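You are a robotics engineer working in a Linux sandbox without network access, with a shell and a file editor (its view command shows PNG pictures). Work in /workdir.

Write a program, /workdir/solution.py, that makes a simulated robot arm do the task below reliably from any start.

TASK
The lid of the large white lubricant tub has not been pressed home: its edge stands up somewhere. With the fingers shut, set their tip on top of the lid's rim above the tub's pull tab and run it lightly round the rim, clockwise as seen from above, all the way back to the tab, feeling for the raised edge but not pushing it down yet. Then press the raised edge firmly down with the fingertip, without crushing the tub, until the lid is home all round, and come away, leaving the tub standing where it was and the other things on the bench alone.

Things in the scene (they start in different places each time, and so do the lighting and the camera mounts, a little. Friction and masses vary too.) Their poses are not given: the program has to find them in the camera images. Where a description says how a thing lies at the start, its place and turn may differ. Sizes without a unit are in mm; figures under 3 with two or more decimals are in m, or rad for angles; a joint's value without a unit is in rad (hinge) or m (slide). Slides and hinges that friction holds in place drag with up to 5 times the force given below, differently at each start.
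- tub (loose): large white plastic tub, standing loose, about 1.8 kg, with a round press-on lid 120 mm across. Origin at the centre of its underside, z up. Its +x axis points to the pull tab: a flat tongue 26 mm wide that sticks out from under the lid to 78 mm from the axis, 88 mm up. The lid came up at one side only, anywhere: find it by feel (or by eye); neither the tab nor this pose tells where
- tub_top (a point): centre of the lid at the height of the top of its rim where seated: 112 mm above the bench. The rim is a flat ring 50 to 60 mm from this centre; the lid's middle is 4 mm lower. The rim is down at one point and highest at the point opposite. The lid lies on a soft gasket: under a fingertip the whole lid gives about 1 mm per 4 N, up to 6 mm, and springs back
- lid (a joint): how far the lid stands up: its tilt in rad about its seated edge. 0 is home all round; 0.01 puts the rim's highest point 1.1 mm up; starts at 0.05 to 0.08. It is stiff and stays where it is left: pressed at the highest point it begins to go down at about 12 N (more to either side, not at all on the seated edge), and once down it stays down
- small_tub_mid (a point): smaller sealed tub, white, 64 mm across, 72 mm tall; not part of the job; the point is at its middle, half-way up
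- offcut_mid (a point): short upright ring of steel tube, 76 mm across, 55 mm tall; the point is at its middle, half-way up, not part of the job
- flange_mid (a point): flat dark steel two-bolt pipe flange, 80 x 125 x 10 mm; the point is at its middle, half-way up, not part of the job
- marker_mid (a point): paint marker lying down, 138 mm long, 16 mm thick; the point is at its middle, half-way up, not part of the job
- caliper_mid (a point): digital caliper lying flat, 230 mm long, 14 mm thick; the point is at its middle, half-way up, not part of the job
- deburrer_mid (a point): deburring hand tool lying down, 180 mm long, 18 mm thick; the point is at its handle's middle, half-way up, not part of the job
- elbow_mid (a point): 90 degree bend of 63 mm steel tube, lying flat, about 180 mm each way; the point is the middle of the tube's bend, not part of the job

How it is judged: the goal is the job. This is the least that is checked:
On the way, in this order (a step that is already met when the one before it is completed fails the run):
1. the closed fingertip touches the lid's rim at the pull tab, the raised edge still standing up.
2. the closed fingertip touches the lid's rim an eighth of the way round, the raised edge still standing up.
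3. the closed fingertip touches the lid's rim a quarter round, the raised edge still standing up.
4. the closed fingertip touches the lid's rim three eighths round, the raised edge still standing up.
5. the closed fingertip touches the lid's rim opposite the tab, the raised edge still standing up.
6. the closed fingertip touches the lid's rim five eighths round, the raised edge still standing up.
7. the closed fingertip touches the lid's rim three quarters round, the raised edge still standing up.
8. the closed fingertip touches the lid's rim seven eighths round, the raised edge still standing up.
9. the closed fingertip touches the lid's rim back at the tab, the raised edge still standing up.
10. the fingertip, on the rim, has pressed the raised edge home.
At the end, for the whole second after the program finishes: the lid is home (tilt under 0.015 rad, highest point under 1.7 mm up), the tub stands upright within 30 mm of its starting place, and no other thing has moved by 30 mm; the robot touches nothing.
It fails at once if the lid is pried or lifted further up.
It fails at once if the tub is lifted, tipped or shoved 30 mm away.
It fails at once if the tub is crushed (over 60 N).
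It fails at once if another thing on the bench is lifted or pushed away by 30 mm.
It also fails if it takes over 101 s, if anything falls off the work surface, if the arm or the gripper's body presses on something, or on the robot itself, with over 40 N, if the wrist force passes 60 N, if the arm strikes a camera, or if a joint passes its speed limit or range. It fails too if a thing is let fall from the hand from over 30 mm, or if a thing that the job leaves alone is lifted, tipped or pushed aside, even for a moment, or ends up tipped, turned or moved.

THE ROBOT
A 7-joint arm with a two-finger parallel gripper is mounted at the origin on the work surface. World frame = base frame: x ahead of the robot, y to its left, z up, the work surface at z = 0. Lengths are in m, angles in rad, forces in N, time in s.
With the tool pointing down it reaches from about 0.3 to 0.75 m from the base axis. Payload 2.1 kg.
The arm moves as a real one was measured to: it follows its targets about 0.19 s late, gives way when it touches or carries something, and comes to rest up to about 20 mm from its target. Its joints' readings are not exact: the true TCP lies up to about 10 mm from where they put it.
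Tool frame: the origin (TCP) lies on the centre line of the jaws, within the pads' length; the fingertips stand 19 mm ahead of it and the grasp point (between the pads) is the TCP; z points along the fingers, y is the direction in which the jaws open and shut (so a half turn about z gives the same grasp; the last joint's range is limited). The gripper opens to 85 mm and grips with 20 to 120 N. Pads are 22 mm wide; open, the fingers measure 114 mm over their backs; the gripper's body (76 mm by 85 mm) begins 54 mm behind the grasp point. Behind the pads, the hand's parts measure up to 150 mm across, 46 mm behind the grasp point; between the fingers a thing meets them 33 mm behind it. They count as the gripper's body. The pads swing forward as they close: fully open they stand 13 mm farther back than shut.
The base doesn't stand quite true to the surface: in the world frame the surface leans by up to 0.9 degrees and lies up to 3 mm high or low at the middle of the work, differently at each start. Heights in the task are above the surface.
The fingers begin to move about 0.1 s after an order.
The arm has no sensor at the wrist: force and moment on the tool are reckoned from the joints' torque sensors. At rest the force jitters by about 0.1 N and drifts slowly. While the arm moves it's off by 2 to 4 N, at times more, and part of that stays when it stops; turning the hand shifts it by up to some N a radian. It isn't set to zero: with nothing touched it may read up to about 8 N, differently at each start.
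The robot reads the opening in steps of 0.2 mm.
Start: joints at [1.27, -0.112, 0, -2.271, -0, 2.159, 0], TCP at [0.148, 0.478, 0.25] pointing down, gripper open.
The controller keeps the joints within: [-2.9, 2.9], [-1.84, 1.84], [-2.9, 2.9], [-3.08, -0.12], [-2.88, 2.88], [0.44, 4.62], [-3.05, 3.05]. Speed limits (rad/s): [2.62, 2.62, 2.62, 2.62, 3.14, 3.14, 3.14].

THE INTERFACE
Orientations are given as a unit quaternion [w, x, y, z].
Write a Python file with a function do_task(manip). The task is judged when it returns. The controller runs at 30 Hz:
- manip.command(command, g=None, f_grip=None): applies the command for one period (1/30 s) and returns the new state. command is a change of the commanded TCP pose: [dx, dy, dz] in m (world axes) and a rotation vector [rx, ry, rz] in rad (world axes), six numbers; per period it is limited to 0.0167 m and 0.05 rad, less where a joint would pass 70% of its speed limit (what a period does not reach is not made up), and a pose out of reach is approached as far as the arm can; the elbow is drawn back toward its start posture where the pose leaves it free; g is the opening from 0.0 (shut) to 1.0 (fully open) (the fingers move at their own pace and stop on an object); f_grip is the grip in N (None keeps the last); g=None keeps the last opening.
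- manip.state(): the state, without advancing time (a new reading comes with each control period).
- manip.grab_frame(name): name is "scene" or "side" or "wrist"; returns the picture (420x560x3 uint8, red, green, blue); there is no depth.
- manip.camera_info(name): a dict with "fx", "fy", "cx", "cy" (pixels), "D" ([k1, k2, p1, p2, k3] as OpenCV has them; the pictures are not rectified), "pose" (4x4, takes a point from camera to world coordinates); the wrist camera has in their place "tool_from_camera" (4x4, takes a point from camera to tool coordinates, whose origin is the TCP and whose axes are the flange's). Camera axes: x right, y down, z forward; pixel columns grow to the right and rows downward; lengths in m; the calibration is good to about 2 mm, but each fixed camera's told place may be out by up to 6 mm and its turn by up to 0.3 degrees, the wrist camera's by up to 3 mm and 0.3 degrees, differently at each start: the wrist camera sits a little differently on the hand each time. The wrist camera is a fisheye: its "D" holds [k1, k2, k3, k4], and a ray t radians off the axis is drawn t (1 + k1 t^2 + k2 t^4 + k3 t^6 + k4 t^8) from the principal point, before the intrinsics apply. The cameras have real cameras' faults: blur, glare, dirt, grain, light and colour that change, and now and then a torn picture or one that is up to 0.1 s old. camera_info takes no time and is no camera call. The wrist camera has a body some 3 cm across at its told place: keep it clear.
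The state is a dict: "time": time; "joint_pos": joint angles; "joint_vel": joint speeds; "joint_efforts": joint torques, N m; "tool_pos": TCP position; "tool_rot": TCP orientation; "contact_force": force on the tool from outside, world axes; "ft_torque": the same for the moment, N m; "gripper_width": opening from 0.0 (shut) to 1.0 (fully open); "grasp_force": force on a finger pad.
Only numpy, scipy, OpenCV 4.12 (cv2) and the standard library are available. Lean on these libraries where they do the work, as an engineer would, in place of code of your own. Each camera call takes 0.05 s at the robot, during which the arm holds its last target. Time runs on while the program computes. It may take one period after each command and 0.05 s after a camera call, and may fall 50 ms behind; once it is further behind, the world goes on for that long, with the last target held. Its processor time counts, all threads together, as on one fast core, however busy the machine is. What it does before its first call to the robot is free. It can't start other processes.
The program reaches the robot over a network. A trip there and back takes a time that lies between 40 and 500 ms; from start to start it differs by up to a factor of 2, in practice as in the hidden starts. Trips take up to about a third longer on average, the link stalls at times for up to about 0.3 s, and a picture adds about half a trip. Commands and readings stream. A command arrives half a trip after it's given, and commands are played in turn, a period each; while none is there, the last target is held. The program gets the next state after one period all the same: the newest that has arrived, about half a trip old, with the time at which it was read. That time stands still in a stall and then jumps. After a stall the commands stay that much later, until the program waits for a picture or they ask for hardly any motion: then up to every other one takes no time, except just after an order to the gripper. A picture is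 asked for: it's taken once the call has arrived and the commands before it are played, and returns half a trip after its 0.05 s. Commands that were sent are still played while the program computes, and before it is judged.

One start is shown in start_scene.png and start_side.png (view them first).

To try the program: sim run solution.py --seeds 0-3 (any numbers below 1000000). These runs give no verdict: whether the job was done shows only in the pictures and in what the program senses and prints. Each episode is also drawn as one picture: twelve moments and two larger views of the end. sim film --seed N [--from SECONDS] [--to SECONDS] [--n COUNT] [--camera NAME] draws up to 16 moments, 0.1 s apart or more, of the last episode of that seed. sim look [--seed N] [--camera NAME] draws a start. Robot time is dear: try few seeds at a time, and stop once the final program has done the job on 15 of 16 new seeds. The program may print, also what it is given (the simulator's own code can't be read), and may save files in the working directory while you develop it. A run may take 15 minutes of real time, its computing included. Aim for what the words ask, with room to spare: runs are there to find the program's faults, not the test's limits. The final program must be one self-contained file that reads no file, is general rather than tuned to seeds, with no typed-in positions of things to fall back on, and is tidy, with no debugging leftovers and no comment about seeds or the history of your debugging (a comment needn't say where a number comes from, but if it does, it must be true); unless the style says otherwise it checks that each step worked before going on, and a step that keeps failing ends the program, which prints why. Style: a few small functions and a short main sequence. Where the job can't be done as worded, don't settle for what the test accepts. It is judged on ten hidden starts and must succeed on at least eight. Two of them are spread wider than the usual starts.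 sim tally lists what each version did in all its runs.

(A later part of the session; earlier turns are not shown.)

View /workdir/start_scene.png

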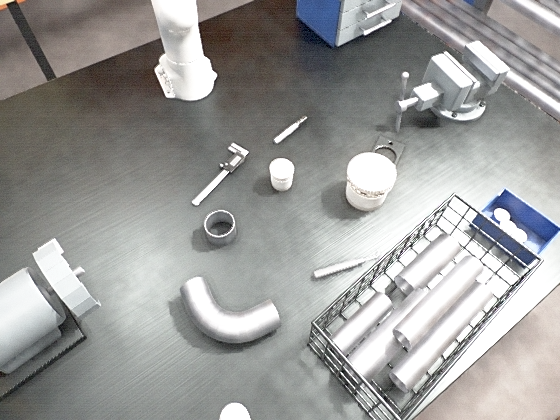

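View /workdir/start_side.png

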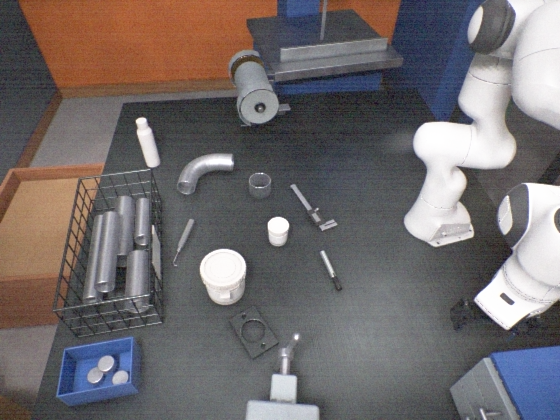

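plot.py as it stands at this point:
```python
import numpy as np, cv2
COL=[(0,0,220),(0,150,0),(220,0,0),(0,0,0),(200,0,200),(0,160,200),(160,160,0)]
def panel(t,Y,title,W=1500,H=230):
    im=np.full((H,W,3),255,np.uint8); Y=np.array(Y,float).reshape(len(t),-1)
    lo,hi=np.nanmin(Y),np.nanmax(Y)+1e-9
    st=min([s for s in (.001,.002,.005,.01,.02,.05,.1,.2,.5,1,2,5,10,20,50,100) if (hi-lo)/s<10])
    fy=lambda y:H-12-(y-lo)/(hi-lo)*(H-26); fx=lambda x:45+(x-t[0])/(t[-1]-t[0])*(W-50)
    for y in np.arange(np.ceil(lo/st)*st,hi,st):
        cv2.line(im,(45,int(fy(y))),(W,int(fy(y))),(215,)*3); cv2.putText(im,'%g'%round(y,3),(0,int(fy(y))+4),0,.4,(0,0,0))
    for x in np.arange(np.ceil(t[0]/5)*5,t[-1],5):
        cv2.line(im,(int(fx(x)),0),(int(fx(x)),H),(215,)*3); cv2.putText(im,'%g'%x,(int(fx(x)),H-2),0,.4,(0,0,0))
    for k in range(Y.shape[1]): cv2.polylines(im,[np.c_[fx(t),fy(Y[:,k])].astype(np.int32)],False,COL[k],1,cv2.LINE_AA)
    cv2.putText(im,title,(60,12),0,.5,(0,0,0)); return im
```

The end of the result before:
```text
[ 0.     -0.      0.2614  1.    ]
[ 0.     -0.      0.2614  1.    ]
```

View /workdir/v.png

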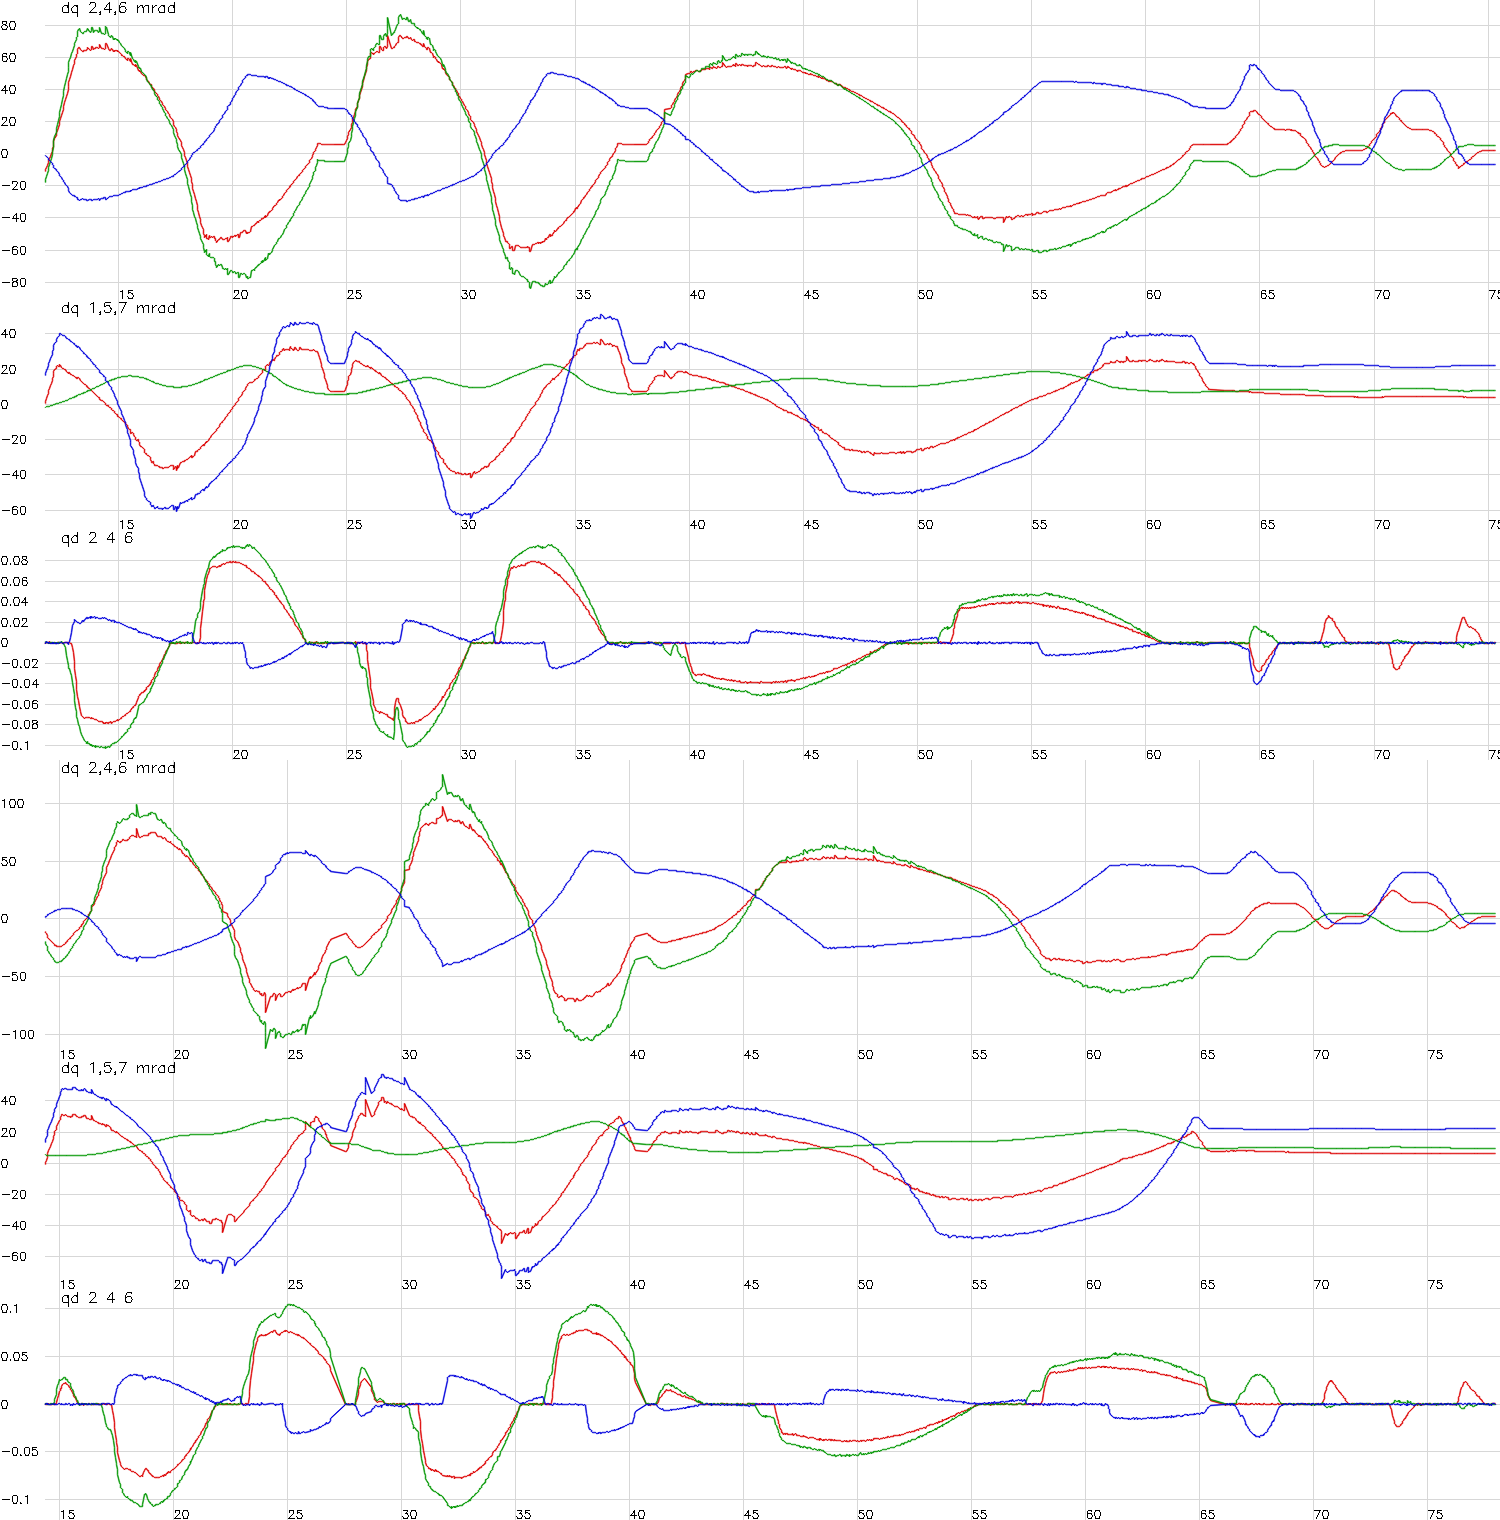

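```bash
cd /workdir; cat > solution.py <<'E'
"""Feel round the rim of the tub's lid with shut fingers, then press the raised edge home."""
import cv2
import numpy as np
from scipy.ndimage import map_coordinates
from scipy.optimize import least_squares
from scipy.spatial.transform import Rotation

DT = 1 / 30
UP = np.array([0.0, 0.0, 1.0])
TIP_AHEAD = 0.019       # fingertip ahead of the TCP
LID_HEIGHT = 0.112
LID_RADIUS = 0.060
RIM_RADIUS = 0.055      # middle of the rim
TAB_REACH = 0.078
TAB_HALF_WIDTH = 0.013
TAB_BELOW_LID = 0.027   # below the centre of the tilted lid
GASKET_STIFFNESS = 4000.0
GASKET_TRAVEL = 0.006

VIEW_HEIGHT = 0.26      # wrist camera above the lid
HOVER = 0.013           # fingertip above the lid before feeling for it
LIGHT_FORCE = 4.5
LAP_TIME = 32.0
JOINT_PLAY = 0.006      # how far joint friction leaves the hand behind its target


class StepFailed(Exception):
    pass


def radial(angle):
    """Horizontal unit vector(s) at the given angle(s)."""
    return np.stack([np.cos(angle), np.sin(angle), np.zeros_like(angle)], axis=-1)


def bearing(vector):
    return np.arctan2(vector[..., 1], vector[..., 0])


def wrap(angle):
    return (angle + np.pi) % (2 * np.pi) - np.pi


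def pointing_down(yaw):
    return Rotation.from_euler("xz", [np.pi, yaw])


class Arm:
    """Streams fingertip targets, hand pointing down and fingers shut."""

    def __init__(self, manip):
        self.manip = manip
        self.state = manip.state()
        self.target = self.tip
        self.yaw = bearing(self.rotation.apply([1, 0, 0]))
        self.force_zero = np.zeros(3)
        self.force = self.state["contact_force"].copy()

    @property
    def rotation(self):
        return Rotation.from_quat(self.state["tool_rot"], scalar_first=True)

    @property
    def tip(self):
        return self.state["tool_pos"] + self.rotation.apply(TIP_AHEAD * UP)

    @property
    def load(self):
        """Smoothed upward force on the fingertip."""
        return self.force[2] - self.force_zero[2]

    def step(self, shift=(0.0, 0.0, 0.0), turn=0.0):
        self.state = self.manip.command(np.r_[shift, 0.0, 0.0, turn], g=0.0)
        self.target = self.target + shift
        self.yaw += turn
        self.force += 0.3 * (self.state["contact_force"] - self.force)

    def hold(self, seconds):
        for _ in range(round(seconds / DT)):
            self.step()

    def glide(self, goal, yaw=None, speed=0.2):
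        """Straight move with a smooth start and stop; returns the mean force reading on the way."""
        shift = goal - self.target
        turn = 0.0 if yaw is None else yaw - self.yaw
        seconds = max(np.linalg.norm(shift) / speed, abs(turn) / 0.9, 0.5)
        progress = (1 - np.cos(np.linspace(0, np.pi, round(seconds / DT) + 1))) / 2
        forces = []
        for part in np.diff(progress):
            self.step(part * shift, part * turn)
            forces.append(self.state["contact_force"])
        return np.mean(forces, axis=0)

    def wrist_view(self):
        """The wrist camera, placed in the world, and its picture, taken at rest."""
        self.hold(0.5)
        picture = self.manip.grab_frame("wrist")
        self.step()
        tool = np.eye(4)
        tool[:3, :3], tool[:3, 3] = self.rotation.as_matrix(), self.state["tool_pos"]
        camera = self.manip.camera_info("wrist")
        return dict(camera, pose=tool @ camera["tool_from_camera"]), picture


# ---------------------------------------------------------------- seeing

def sample(view, points):
    """Whiteness of a (camera, picture) view at world points; NaN outside the picture."""
    camera, picture = view
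    pose, distortion = camera["pose"], np.asarray(camera["D"], float)
    local = (points.reshape(1, -1, 3) - pose[:3, 3]) @ pose[:3, :3]
    matrix = np.array([[camera["fx"], 0, camera["cx"]], [0, camera["fy"], camera["cy"]], [0, 0, 1]])
    lens = cv2.fisheye if len(distortion) == 4 else cv2
    pixels = lens.projectPoints(local, np.zeros(3), np.zeros(3), matrix, distortion)[0].reshape(-1, 2)
    white = cv2.GaussianBlur(picture.min(axis=2).astype(np.float32), (0, 0), 0.8)
    white /= np.percentile(white, 99)
    return map_coordinates(white, pixels.T[::-1], order=1, cval=np.nan).reshape(points.shape[:-1])


def tub_candidates(views, count=2):
    """Places where both fixed cameras see a lid-sized white disc at lid height, best first."""
    cell = 0.005
    x, y = np.meshgrid(np.arange(0.15, 0.9, cell), np.arange(-0.55, 0.55, cell))
    grid = np.dstack([x, y, np.full_like(x, LID_HEIGHT)])
    white = np.nan_to_num(np.minimum(*[sample(view, grid) for view in views]))
    distance = np.hypot(*np.mgrid[-18:19, -18:19]) * cell
    disc, ring = distance < 0.055, (distance > 0.068) & (distance < 0.088)
    score = cv2.filter2D(white, -1, disc / disc.sum() - ring / ring.sum())
    for _ in range(count):
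        best = grid[np.unravel_index(score.argmax(), score.shape)]
        yield best
        score[np.linalg.norm(grid - best, axis=2) < LID_RADIUS] = -1


def fit_lid(view, guess):
    """Centre of the circle that fits the lid's outline in a wrist view, or None."""
    eye = view[0]["pose"][:3, 3]
    spokes = radial(np.linspace(0, 2 * np.pi, 120, endpoint=False))
    centre = guess
    for reach in (0.03, 0.012, 0.004):
        radii = np.linspace(LID_RADIUS - reach, LID_RADIUS + reach, 80)
        slope = np.gradient(sample(view, centre + spokes[:, None] * radii[:, None]), axis=1)
        rays = centre + spokes * radii[np.nan_to_num(slope).argmin(axis=1), None] - eye

        def misfit(c):
            return np.linalg.norm(eye + rays * (c[2] - eye[2]) / rays[:, 2:] - c, axis=1) - LID_RADIUS

        fit = least_squares(misfit, centre, loss="cauchy", f_scale=reach / 6)
        centre = fit.x
    plausible = np.mean(np.abs(fit.fun) < 0.001) > 0.55 and abs(centre[2] - LID_HEIGHT) < 0.03
    return centre if plausible else None


def tab_contrast(view, centre, angles):
    """For each angle, how well the three edges of a tab there stand out against what lies behind."""
    out, across = radial(angles)[:, None], radial(angles + np.pi / 2)[:, None]
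    base = centre - TAB_BELOW_LID * UP
    along = np.linspace(-1, 1, 9)[:, None]
    flank = base + out * (TAB_REACH - 0.005 + 0.002 * along)
    edges = [(flank + TAB_HALF_WIDTH * across, across), (flank - TAB_HALF_WIDTH * across, -across),
             (base + TAB_REACH * out + 0.01 * along * across, out)]
    contrast = [np.nan_to_num(sample(view, edge - 0.0025 * normal) - sample(view, edge + 0.0025 * normal)).mean(axis=1)
                for edge, normal in edges]
    return np.mean(contrast, axis=0) + np.min(contrast, axis=0)


def view_lid(arm, centre, yaw):
    """Look straight down on the lid; returns the view and the fitted centre (or None)."""
    mount = arm.manip.camera_info("wrist")["tool_from_camera"][:3, 3]
    eye = centre + VIEW_HEIGHT * UP - 0.018 * radial(yaw)
    arm.glide(eye + pointing_down(yaw).apply(TIP_AHEAD * UP - mount), yaw)
    for _ in range(2):
        view = arm.wrist_view()
        found = fit_lid(view, centre)
        if found is not None:
            break
    return view, found


def find_lid(arm):
    """The lid's centre and the tab's bearing, from two wrist views half a turn apart.

    Averaging the two cancels the sideways error in the wrist camera's mounting.
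    """
    fixed = [(arm.manip.camera_info(name), arm.manip.grab_frame(name)) for name in ("scene", "side")]
    angles = np.radians(np.arange(360.0))
    for guess in tub_candidates(fixed):
        first_view, first = view_lid(arm, guess, bearing(guess) + np.pi / 2)
        if first is None:
            continue
        second_view, second = view_lid(arm, first, arm.yaw - np.pi)
        if second is None or np.linalg.norm(first - second) > 0.02:
            continue
        score = tab_contrast(first_view, first, angles) + tab_contrast(second_view, second, angles)
        tab = angles[score.argmax()]
        rival = score[np.abs(wrap(angles - tab)) > 0.5].max()
        print("lid", first.round(4), second.round(4), "tab", np.degrees(tab), score.max(), rival)
        if score.max() > max(1.5 * rival, 0.1):
            return (first + second) / 2, tab
    raise StepFailed("the lid and its tab could not be made out")


# ---------------------------------------------------------------- feeling

def steer(arm, spot):
    """Sideways shift for one period that draws the fingertip over a spot."""
    error = (spot - arm.tip) * [1, 1, 0]
    return 1.0 * DT * error * (np.linalg.norm(error) > 0.001)


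def bear(arm, force, max_speed=0.004):
    """Vertical shift for one period that draws the load toward a force."""
    return DT * UP * np.clip(0.0008 * (arm.load - force), -max_speed, 2 * max_speed)


def set_down(arm, spot):
    """Bring the fingertip over a spot of the rim and lower it until it rests there lightly."""
    above = spot + HOVER * UP
    arm.glide(above + 0.012 * UP, speed=0.12)
    forces = []
    for _ in range(round(2.0 / DT)):
        arm.step(steer(arm, spot) - 0.006 * DT * UP * (arm.tip[2] > above[2]))
        forces.append(arm.state["contact_force"])
    arm.force_zero = np.mean(forces, axis=0)
    touching = 0
    while touching < 15:
        if arm.target[2] < spot[2] - 0.025:
            raise StepFailed("the fingertip did not meet the rim")
        arm.step(steer(arm, spot) + bear(arm, LIGHT_FORCE))
        touching = touching + 1 if arm.load > 0.7 * LIGHT_FORCE else 0


def rest_height(arm):
    """Height of the rim under the fingertip, were the gasket not squeezed."""
    return arm.tip[2] + min(arm.load / GASKET_STIFFNESS, GASKET_TRAVEL)


def run_round_rim(arm, centre, tab):
    """Slide once round clockwise from the tab; returns rows of (bearing, rim height, load)."""
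    arm_axes = radial(bearing(centre) + np.array([0, np.pi / 2]))
    angle, felt, widen, rate = tab, tab, 0.0, 0.0
    offset = arm.target - centre - RIM_RADIUS * radial(tab)
    track = []
    while felt > tab - 2 * np.pi - 0.03:
        if len(track) * DT > 1.5 * LAP_TIME:
            raise StepFailed("the fingertip did not get round the rim")
        rate += 0.1 * (2 * np.pi / LAP_TIME - rate)
        angle -= rate * DT
        stray = np.linalg.norm((arm.tip - centre)[:2]) - RIM_RADIUS
        widen -= 0.6 * DT * stray
        lead = JOINT_PLAY * np.tanh(4 * arm_axes @ radial(angle - np.pi / 2)) @ arm_axes
        offset += 0.1 * (lead - offset)
        goal = centre + (RIM_RADIUS + widen) * radial(angle) + offset
        arm.step((goal - arm.target) * [1, 1, 0] + bear(arm, LIGHT_FORCE))
        felt += wrap(bearing(arm.tip - centre) - felt)
        track.append((felt, rest_height(arm), arm.load))
    return np.array(track)


def fit_rim(track):
    """Bearing of the rim's highest point, and the heights of its highest and lowest points."""
    angle, height, _ = track.T
    basis = radial(angle) + UP
    fit = least_squares(lambda c: basis @ c - height, [0, 0, height.mean()], loss="soft_l1", f_scale=0.0005)
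    swing = np.hypot(*fit.x[:2])
    print("rim", np.degrees(bearing(fit.x)), fit.x[2], 2 * swing, fit.fun.std(), np.percentile(track[:, 2], [0, 5, 50, 95, 100]))
    return bearing(fit.x), fit.x[2] + swing, fit.x[2] - swing


def press(arm, spot, force):
    while arm.load < force - 2:
        arm.step(steer(arm, spot) + bear(arm, force, 0.008))
    arm.hold(1.0)


def lift(arm, height):
    arm.glide(np.r_[arm.target[:2], height], speed=0.06)


def do_task(manip):
    arm = Arm(manip)
    try:
        centre, tab = find_lid(arm)
        set_down(arm, centre + RIM_RADIUS * radial(tab))
        raised, high, low = fit_rim(run_round_rim(arm, centre, tab))
        lift(arm, high + 0.025)
        spot = np.r_[centre[:2], high - 0.005] + RIM_RADIUS * radial(raised)
        set_down(arm, spot)
        press(arm, spot, 38)
        for _ in range(200):
            arm.step(steer(arm, spot) + bear(arm, LIGHT_FORCE, 0.008))
        print("after", rest_height(arm), high, low)
    except StepFailed as reason:
        print("Stopped:", reason)
    lift(arm, arm.tip[2] + 0.08)
    arm.hold(0.5)
E
cat > wrap.py <<'E'

import pickle, time
_do=do_task
class _M:
    def __init__(s,m): s.m=m; s.log=[]; s.fr=[]; s.arm=None
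    def state(s): return s.m.state()
    def camera_info(s,n): return s.m.camera_info(n)
    def grab_frame(s,n):
        im=s.m.grab_frame(n); s.fr.append((n,s.m.camera_info(n),im,len(s.log))); return im
    def command(s,*a,**k):
        import sys
        r=s.m.command(*a,**k); f=sys._getframe(1); arm=f.f_locals['self']
        s.log.append(dict(r,cmd=arm.target+a[0][:3],zero=np.array(arm.force_zero),tag=f.f_back.f_code.co_name,centre=f.f_back.f_locals.get('centre'))); return r
def do_task(m):
    w=_M(m)
    try: _do(w)
    finally:
        n='d/r_%d.pkl'%(time.time()*1000); print(n); pickle.dump(dict(log=w.log,fr=w.fr),open(n,'wb'))
E
cat > show.py <<'E'
import sys,pickle
from plot import *
from solution import *
ps=[]
for f in sys.argv[1:]:
    o=pickle.load(open(f,'rb')); L=o['log']; i=[k for k,l in enumerate(L) if l['tag']=='set_down'][0]; L=L[i:-50]
    A=lambda k:np.array([l[k] for l in L]); t=A('time')
    c=[l['centre'] for l in L if l['tag']=='run_round_rim'][0]
    tip=A('tool_pos')+Rotation.from_quat(A('tool_rot'),scalar_first=True).apply(UP*.019); F=A('contact_force')-A('zero'); F[(A('zero')==0).all(1)]=0
    z=tip[:,2]-c[2]
    ps+=[panel(t,F.clip(-8,14),f+' F (clipped)'),panel(t,(np.c_[z,z+np.minimum(F[:,2]/4000,.006),A('cmd')[:,2]-c[2]]*1e3).clip(-18,10),'z, rest z, cmd z'),panel(t,(np.linalg.norm((tip-c)[:,:2],axis=1)*1e3-55).clip(-8,8),'radial',H=130),panel(t,F,'F',H=150)]
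cv2.imwrite('v.png',np.vstack(ps))
E
cat > t6.py <<'E'
from solution import *
import glob,pickle
for f in sorted(glob.glob('d/p1*')):
    o=pickle.load(open(f,'rb')); g=list(tub_candidates(o['views'])); print(g)
    for im,s,p in o['shots'][:2]:
        T=np.eye(4); T[:3,:3]=Rotation.from_quat(s['tool_rot'],scalar_first=True).as_matrix(); T[:3,3]=s['tool_pos']
        v=(dict(o['wc'],pose=T@o['wc']['tool_from_camera']),im); c=fit_lid(v,g[0]); sc=tab_contrast(v,c,np.radians(np.arange(360.)))
        print(c,sc.argmax(),sc.max(),np.roll(sc,-sc.argmax())[30:-30].max())
E
python3 t6.py && cat solution.py wrap.py > dev.py && sim run dev.py --seeds 2-3
```

```text
[array([0.45 , 0.265, 0.112]), array([ 0.565, -0.14 ,  0.112])]
[0.45743216 0.26354022 0.11652951] 59 1.2541933 0.023414828
[0.45554011 0.26568379 0.11672402] 58 0.58453083 0.023447927
[array([ 0.49 , -0.27 ,  0.112]), array([0.515, 0.265, 0.112])]
[ 0.49552479 -0.28047688  0.12227712] 162 0.7674192 0.02884376
[ 0.49697944 -0.27797076  0.12057756] 162 0.844069 0.3176642
seed 2: ran (80.93 s, 0.17 s of it while the program computed)
  peaks (forces smoothed over 0.04 s; joint_speed as a share of its limit): {'wrist_N': 36.13, 'joint_speed': 0.41}
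  printed:
    lid [ 0.5956 -0.042   0.1171] [ 0.5944 -0.0477  0.1141] tab 23.0 2.3740802 0.08164427
    rim 75.01157136733713 0.11847860825152493 0.008212804142087568 0.00016971558726579307 [1.48055405 2.08457246 4.3049081  6.49787471 7.07131832]
    after 0.1140057982166874 0.12258501032256872 0.11437220618048113
    d/r_1799218408950.pkl
seed 3: ran (79.72 s, 0.23 s of it while the program computed)
  peaks (forces smoothed over 0.04 s; joint_speed as a share of its limit): {'wrist_N': 37.42, 'joint_speed': 0.41}
  printed:
    lid [0.5415 0.1191 0.1175] [0.5387 0.1165 0.1157] tab 268.0 1.5135449 0.07965198
    rim -50.22223888836492 0.11795962302575365 0.008661250197159694 0.0003130583660433468 [0.38679198 2.48344473 4.60710585 6.47084542 7.3405286 ]
    after 0.11247549101917179 0.12229024812433349 0.1136289979271738
    d/r_1799218409102.pkl
seed 2 drawn, picture: /workdir/pics/film_5_2.png
seed 3 drawn, picture: /workdir/pics/film_5_3.png
2 run
```

```bash
cd /workdir; python3 show.py d/r_*
```

View /workdir/v.png

View /workdir/pics/film_5_2.png

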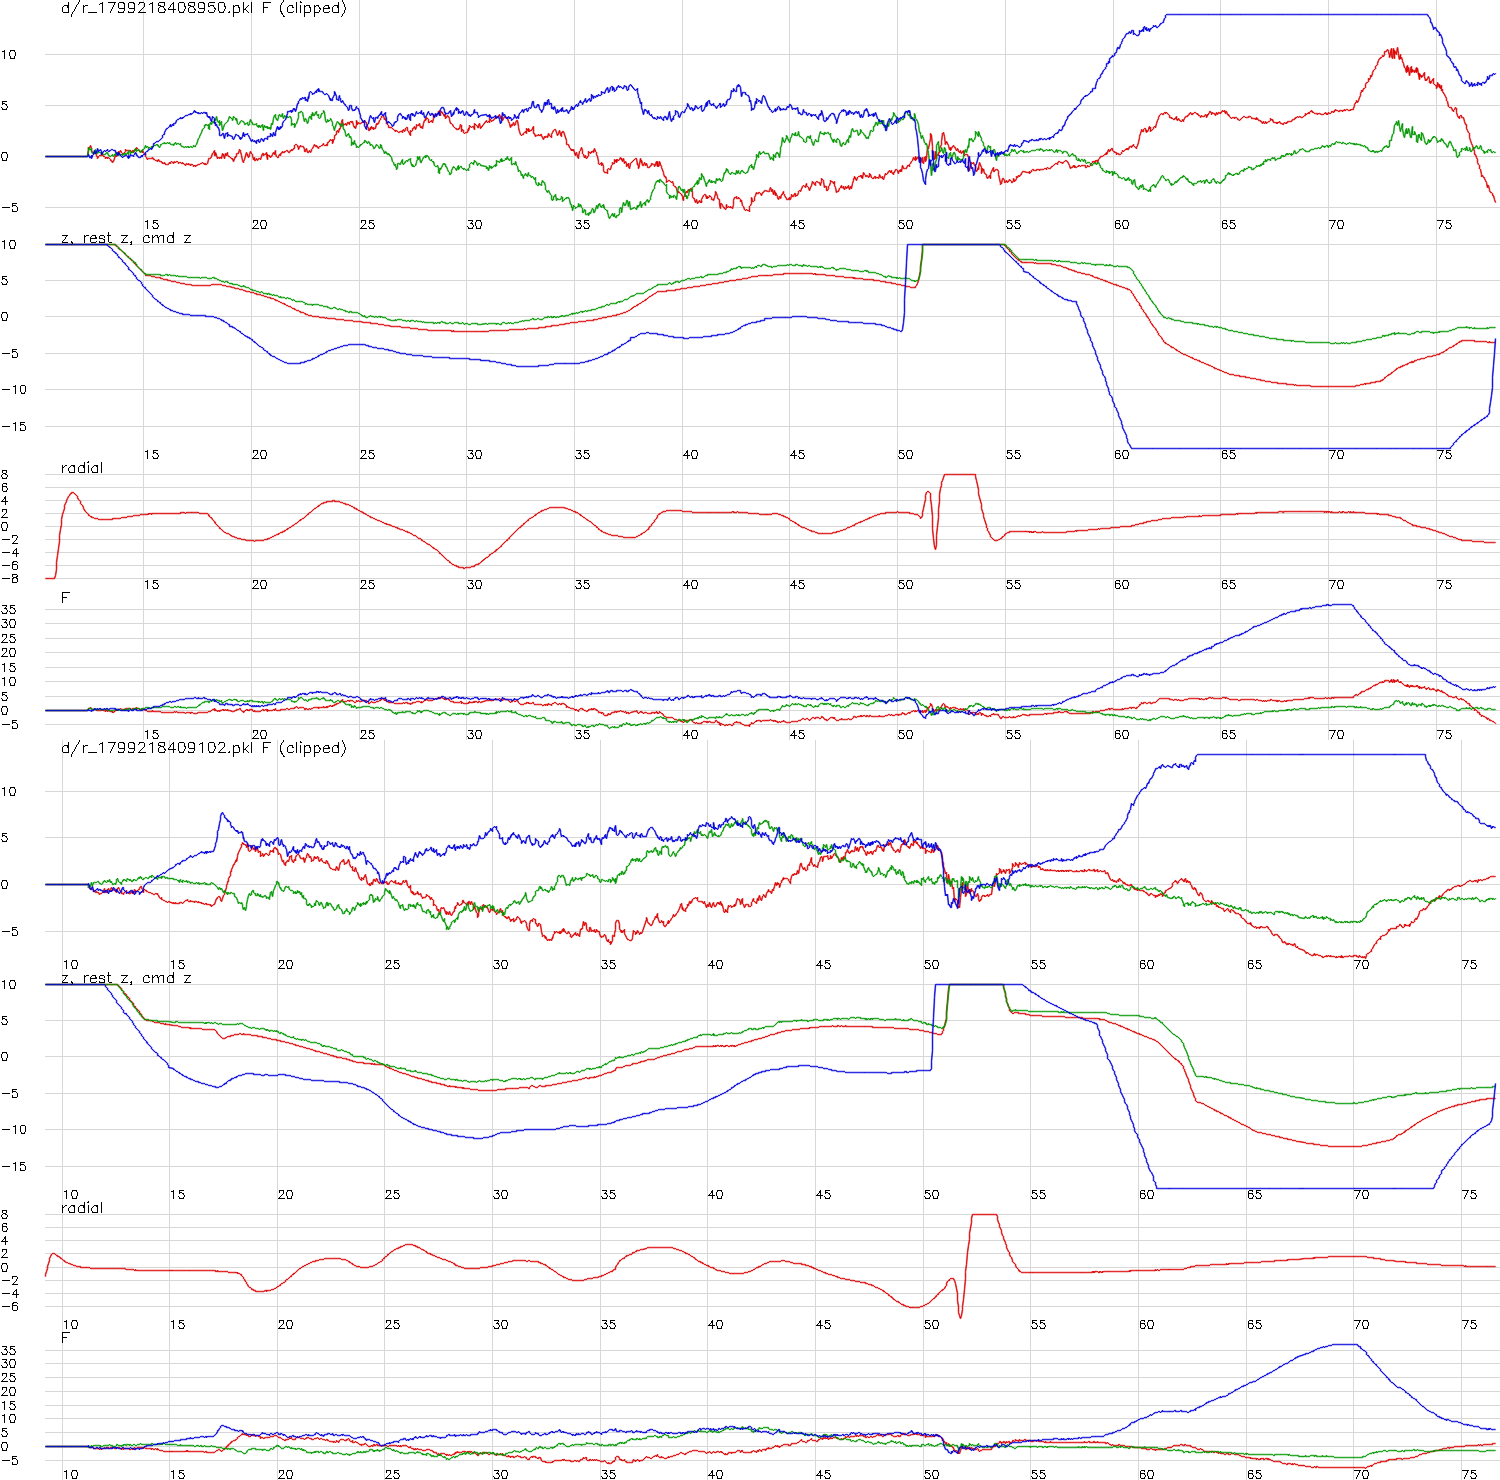

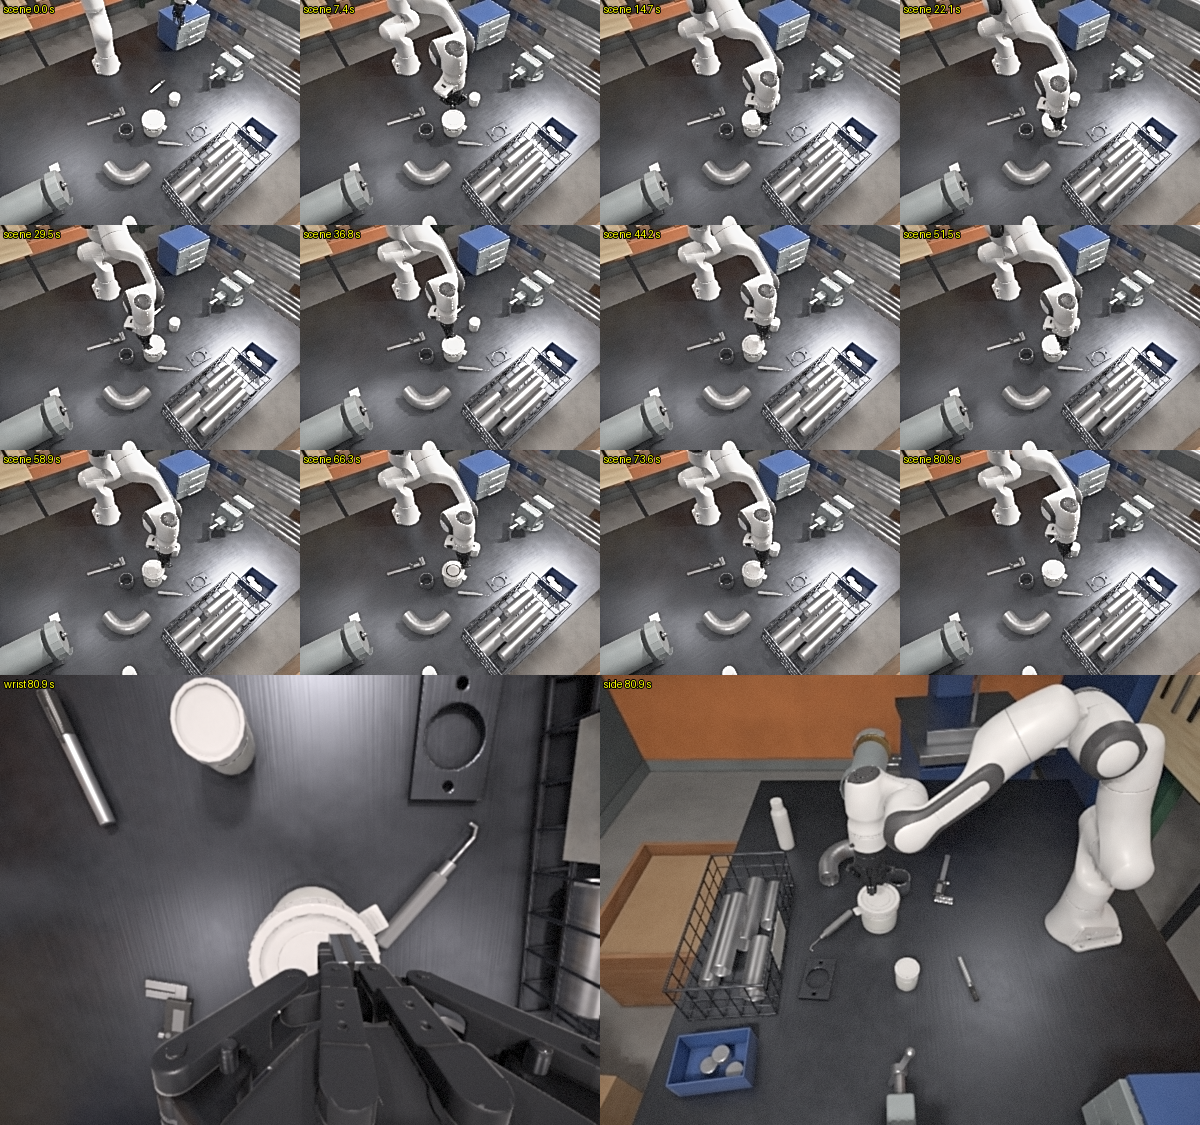

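```bash
cd /workdir; cat > t7.py <<'E'
import sys,pickle
from plot import *
from solution import *
ps=[]
for f in sys.argv[1:]:
    o=pickle.load(open(f,'rb')); L=[l for l in o['log'] if l['tag']=='run_round_rim']
    A=lambda k:np.array([l[k] for l in L]); t=A('time'); c=L[0]['centre']
    tip=A('tool_pos')+Rotation.from_quat(A('tool_rot'),scalar_first=True).apply(UP*.019)
    ax=radial(bearing(c)+np.array([0,np.pi/2])); a=bearing(tip-c); v=radial(a-np.pi/2)@ax.T; e=(A('cmd')-tip)@ax.T*1e3
    r=np.linalg.norm((tip-c)[:,:2],axis=1)*1e3-55
    for k in (0,1):
        B=np.c_[np.tanh(4*v[:,k]),v[:,k],v[:,1-k],np.ones(len(v))][60:]; x=np.linalg.lstsq(B,e[60:,k],rcond=None)[0]; print(k,x.round(1),(B@x-e[60:,k]).std().round(1))
    ps+=[panel(t,np.c_[e,v*10,r],'cmd-tip radial(red) lateral(green), v*10 (blue, black), stray',H=380)]
cv2.imwrite('v.png',np.vstack(ps))
E
python3 t7.py d/r_*
```

View /workdir/v.png

```text
0 [ 3.1 14.4 -0.  -2.9] 1.8
1 [-2.3 19.4 -1.1  0.6] 2.6
0 [ 6.  11.1  3.3 -4.6] 1.9
1 [-1.1 17.2 -0.8 -3. ] 1.9
```

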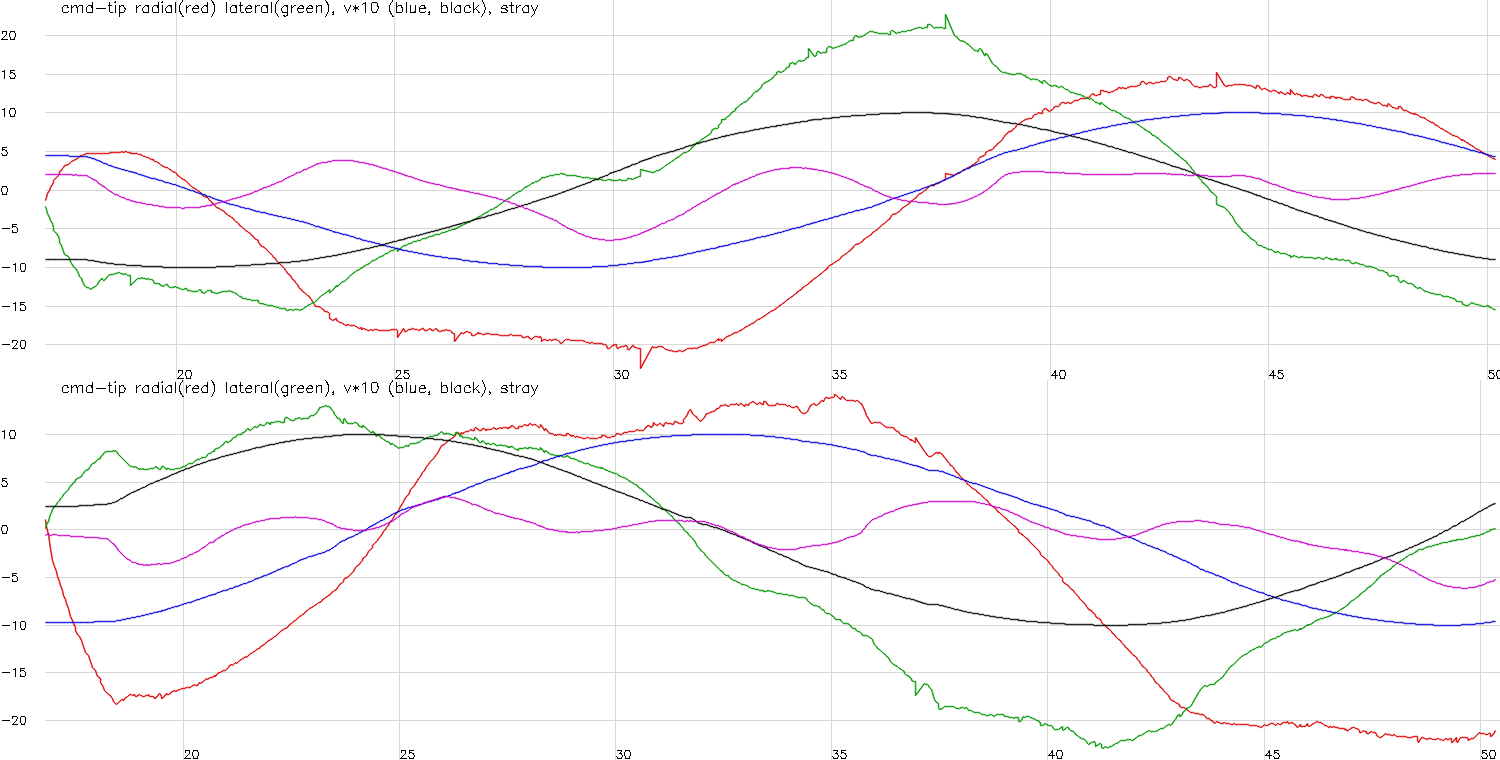

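```bash
cd /workdir; python3 - <<'E'
s=open('solution.py').read()
s=s.replace('''LIGHT_FORCE = 4.5
LAP_TIME = 32.0
JOINT_PLAY = 0.006      # how far joint friction leaves the hand behind its target
''','''LIGHT_FORCE = 4.2       # well under the 12 N at which the lid starts to go down
FIRM_FORCE = 28.0
MAX_FORCE = 48.0        # the tub is crushed at 60 N
LAP_TIME = 32.0
REACH_PLAY = 0.004      # extra lag from joint friction when the arm stretches or folds
SEATED_WITHIN = 0.0025  # allows for the lean of the bench across the lid
LAST_PRESS_START = 78.0  # a later press would not end within the time allowed
''')
s=s.replace('''        self.force = self.state["contact_force"].copy()
''','''        self.force = np.array(self.state["contact_force"])
        self.force_change = np.zeros(3)
''')
s=s.replace('''        self.force += 0.3 * (self.state["contact_force"] - self.force)
''','''        self.force_change = 0.3 * (self.state["contact_force"] - self.force)
        self.force += self.force_change
''')
s=s.replace('''start and stop; returns the mean force reading on the way."""''','''start and stop."""''')
s=s.replace('''        forces = []
        for part in np.diff(progress):
            self.step(part * shift, part * turn)
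            forces.append(self.state["contact_force"])
        return np.mean(forces, axis=0)
''','''        for part in np.diff(progress):
            self.step(part * shift, part * turn)
''')
s=s.replace('''        print("lid", first.round(4), second.round(4), "tab", np.degrees(tab), score.max(), rival)
        if score.max() > max(1.5 * rival, 0.1):
            return (first + second) / 2, tab
''','''        if score.max() > max(1.5 * rival, 0.1):
            centre = (first + second) / 2
            print(f"Lid at {centre.round(3)}, tab at {np.degrees(tab):.0f} deg "
                  f"(contrast {score.max():.2f}, next best {rival:.2f})")
            return centre, tab, second
''').replace('''    Averaging the two cancels the sideways error in the wrist camera's mounting.
''','''    Averaging the two cancels the sideways error in the wrist camera's mounting.
    Also returns the centre as the second view alone has it, to compare with at the end.
''')
s=s[:s.index('# ---------------------------------------------------------------- feeling')]+'''# ---------------------------------------------------------------- feeling

def steer(arm, spot):
    """Sideways shift for one period that draws the fingertip over a spot."""
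    error = (spot - arm.tip) * FLAT
    return DT * error * (np.linalg.norm(error) > 0.001)


def give_way(arm):
    """Sideways shift for one period that relieves any sideways push on the tub."""
    return 0.0008 * DT * (arm.force - arm.force_zero) * FLAT


def bear(arm, force, max_speed=0.004):
    """Vertical shift for one period that draws the load toward a force (PI control)."""
    speed = np.clip(0.001 * (arm.load - force), -max_speed, 0.015)
    return (speed * DT + 0.0003 * arm.force_change[2]) * UP


def rim_height(arm):
    """Height of the rim under the fingertip, were the gasket not squeezed."""
    return arm.tip[2] + min(arm.load / GASKET_STIFFNESS, GASKET_TRAVEL)


def lift(arm, height):
    arm.glide(np.r_[arm.target[:2], height], speed=0.05)


def set_down(arm, spot):
    """Bring the fingertip over a spot of the rim and lower it until it rests there lightly."""
    above = spot + HOVER * UP
    arm.glide(above + 0.012 * UP, speed=0.12)
    forces = []
    for _ in range(round(2.0 / DT)):
        arm.step(steer(arm, spot) - 0.006 * DT * UP * (arm.tip[2] > above[2]))
        forces.append(arm.state["contact_force"])
    arm.force_zero = np.mean(forces, axis=0)
    touching = 0
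    while touching < 10:
        if arm.target[2] < spot[2] - 0.03:
            raise StepFailed("the fingertip did not meet the rim")
        arm.step(steer(arm, spot) + bear(arm, LIGHT_FORCE))
        touching = touching + 1 if arm.load > 0.7 * LIGHT_FORCE else 0
    if abs(rim_height(arm) - spot[2]) > HOVER:
        raise StepFailed("the fingertip came to rest, but not at the rim's height")


def run_round_rim(arm, centre, tab):
    """Slide once round clockwise from the tab; returns rows of (bearing, rim height, load, stray).

    The target leads along the tangent at the fingertip by as much as the tip is behind schedule,
    and the schedule waits whenever the touch grows faint.
    """
    reach = radial(bearing(centre))
    due, angle, rate = tab, tab, 0.0
    trim = (arm.target - centre) * FLAT - RIM_RADIUS * radial(tab)
    play = 0.0
    track = []
    while angle > tab - 2 * np.pi - 0.03:
        angle += wrap(bearing(arm.tip - centre) - angle)
        stray = np.linalg.norm((arm.tip - centre) * FLAT) - RIM_RADIUS
        track.append((angle, rim_height(arm), arm.load, stray))
        if abs(stray) > 0.012 or arm.tip[2] < centre[2] - 0.018:
            raise StepFailed("the fingertip left the rim")
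        if len(track) * DT > 1.4 * LAP_TIME or angle - due > 0.8:
            raise StepFailed("the fingertip did not get round the rim")
        out, ahead = radial(angle), radial(angle - np.pi / 2)
        rate += 0.15 * (2 * np.pi / LAP_TIME * np.clip(arm.load - 0.5, 0, 1) - rate)
        due -= rate * DT
        trim -= 0.5 * DT * stray * out
        play += 0.1 * (REACH_PLAY * np.tanh(4 * ahead @ reach) - play)
        goal = centre + RIM_RADIUS * (out + (angle - due) * ahead) - 0.5 * stray * out + trim + play * reach
        arm.step((goal - arm.target) * FLAT + bear(arm, LIGHT_FORCE))
    return np.array(track)


def find_raised_edge(track):
    """Bearing of the rim's highest point, and the heights of its highest and lowest points."""
    angle, height, load, stray = track.T
    basis = radial(angle) + UP
    fit = least_squares(lambda c: basis @ c - height, [0, 0, height.mean()], loss="soft_l1", f_scale=0.0005)
    raised, swing, scatter = bearing(fit.x), np.hypot(*fit.x[:2]), fit.fun.std()
    print(f"Ran round with {load.min():.1f} to {load.max():.1f} N, at most {1e3 * np.abs(stray).max():.1f} mm "
          f"off the rim's middle; edge up {2e3 * swing:.1f} mm at {np.degrees(raised):.0f} deg "
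          f"(scatter {1e3 * scatter:.1f} mm)")
    if swing < max(0.001, 2 * scatter):
        raise StepFailed("no raised edge could be felt")
    return raised, fit.x[2] + swing, fit.x[2] - swing


def press(arm, least_force):
    """Press until the load is well above that at which the lid gave, then ease off to a light touch."""
    start, floor = rim_height(arm), arm.target[2] - 0.11
    enough, peak = MAX_FORCE, 0.0
    while arm.load < enough and arm.target[2] > floor:
        if arm.tip[2] < start - 0.025:
            raise StepFailed("the fingertip slipped off the rim")
        if rim_height(arm) < start - 0.0035:
            enough = min(enough, max(least_force, arm.load + 10))
        arm.step(give_way(arm) + bear(arm, enough + 5, max_speed=0.009))
    for _ in range(round(8.0 / DT)):
        peak = max(peak, arm.load)
        arm.step(give_way(arm) + bear(arm, 0.0))
        if arm.load < 1.5 * LIGHT_FORCE:
            break
    print(f"Pressed with {peak:.0f} N; the edge went down {1e3 * (start - rim_height(arm)):.1f} mm")


def press_home(arm, seated_height):
    """Press the edge under the fingertip until it is as low as the seated side."""
    for least_force in (FIRM_FORCE, MAX_FORCE):
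        if arm.state["time"] > LAST_PRESS_START:
            break
        press(arm, least_force)
        proud = rim_height(arm) - seated_height
        print(f"The edge now stands {1e3 * proud:+.1f} mm against the seated side")
        if proud < SEATED_WITHIN:
            return
    raise StepFailed("the lid would not go home")


def check_tub(arm, seen_before):
    _, seen = view_lid(arm, seen_before, arm.yaw)
    if seen is None:
        raise StepFailed("the lid could not be made out afterwards")
    moved = np.linalg.norm((seen - seen_before) * FLAT)
    if moved > 0.015:
        raise StepFailed(f"the tub has moved {1e3 * moved:.0f} mm")
    print(f"Done; the lid is seen {1e3 * moved:.1f} mm from where it was")


def do_task(manip):
    arm = Arm(manip)
    try:
        centre, tab, last_seen = find_lid(arm)
        set_down(arm, centre + RIM_RADIUS * radial(tab))
        raised, high, low = find_raised_edge(run_round_rim(arm, centre, tab))
        lift(arm, high + 0.025)
        set_down(arm, np.r_[centre[:2], high - 0.004] + RIM_RADIUS * radial(raised))
        press_home(arm, low)
        lift(arm, high + 0.03)
        check_tub(arm, last_seen)
    except StepFailed as reason:
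        print("Stopped:", reason)
        lift(arm, arm.tip[2] + 0.06)
        arm.hold(0.5)
'''
s=s.replace("UP = np.array([0.0, 0.0, 1.0])\n","UP = np.array([0.0, 0.0, 1.0])\nFLAT = np.array([1.0, 1.0, 0.0])\n")
open('solution.py','w').write(s)
E
mkdir -p old; mv d/r_* old; cat solution.py wrap.py > dev.py && sim run dev.py --seeds 4-6; sed -i 's/,panel(t,F,.F.,H=150)/,panel(t,F,"F",H=130)/; s/F (clipped).)/F (clipped)'"'"',H=170)/; s/cmd z.)/cmd z'"'"',H=150)/' show.py; python3 show.py d/r_*
```

View /workdir/v.png

```text
seed 4: ran (74.49 s, 0.27 s of it while the program computed)
  peaks (forces smoothed over 0.04 s; joint_speed as a share of its limit): {'wrist_N': 28.01, 'joint_speed': 0.42}
  printed:
    Lid at [ 0.638 -0.088  0.117], tab at 115 deg (contrast 2.69, next best 0.07)
    Ran round with 1.7 to 6.0 N, at most 4.0 mm off the rim's middle; edge up 8.8 mm at -150 deg (scatter 0.3 mm)
    Pressed with 28 N; the edge went down 10.8 mm
    The edge now stands -1.5 mm against the seated side
    Done; the lid is seen 3.2 mm from where it was
    d/r_1799218589044.pkl
seed 5: ran (76.47 s, 0.27 s of it while the program computed)
  peaks (forces smoothed over 0.04 s; joint_speed as a share of its limit): {'wrist_N': 27.79, 'joint_speed': 0.42}
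  printed:
    Lid at [ 0.613 -0.222  0.113], tab at 83 deg (contrast 2.90, next best 0.03)
    Ran round with 1.1 to 7.1 N, at most 3.9 mm off the rim's middle; edge up 6.8 mm at -107 deg (scatter 0.2 mm)
    Pressed with 29 N; the edge went down 10.7 mm
    The edge now stands -3.5 mm against the seated side
    Done; the lid is seen 0.1 mm from where it was
    d/r_1799218590203.pkl
seed 6: ran (77.13 s, 0.21 s of it while the program computed)
  peaks (forces smoothed over 0.04 s; joint_speed as a share of its limit): {'wrist_N': 30.61, 'joint_speed': 0.41}
  printed:
    Lid at [ 0.459 -0.285  0.121], tab at 70 deg (contrast 2.22, next best 0.16)
    Ran round with 1.2 to 6.7 N, at most 4.5 mm off the rim's middle; edge up 8.4 mm at -178 deg (scatter 0.3 mm)
    Pressed with 31 N; the edge went down 10.0 mm
    The edge now stands -1.5 mm against the seated side
    Done; the lid is seen 0.8 mm from where it was
    d/r_1799218591406.pkl
seed 4 drawn, picture: /workdir/pics/film_8_4.png
seed 5 drawn, picture: /workdir/pics/film_8_5.png
seed 6 drawn, picture: /workdir/pics/film_8_6.png
3 run
```

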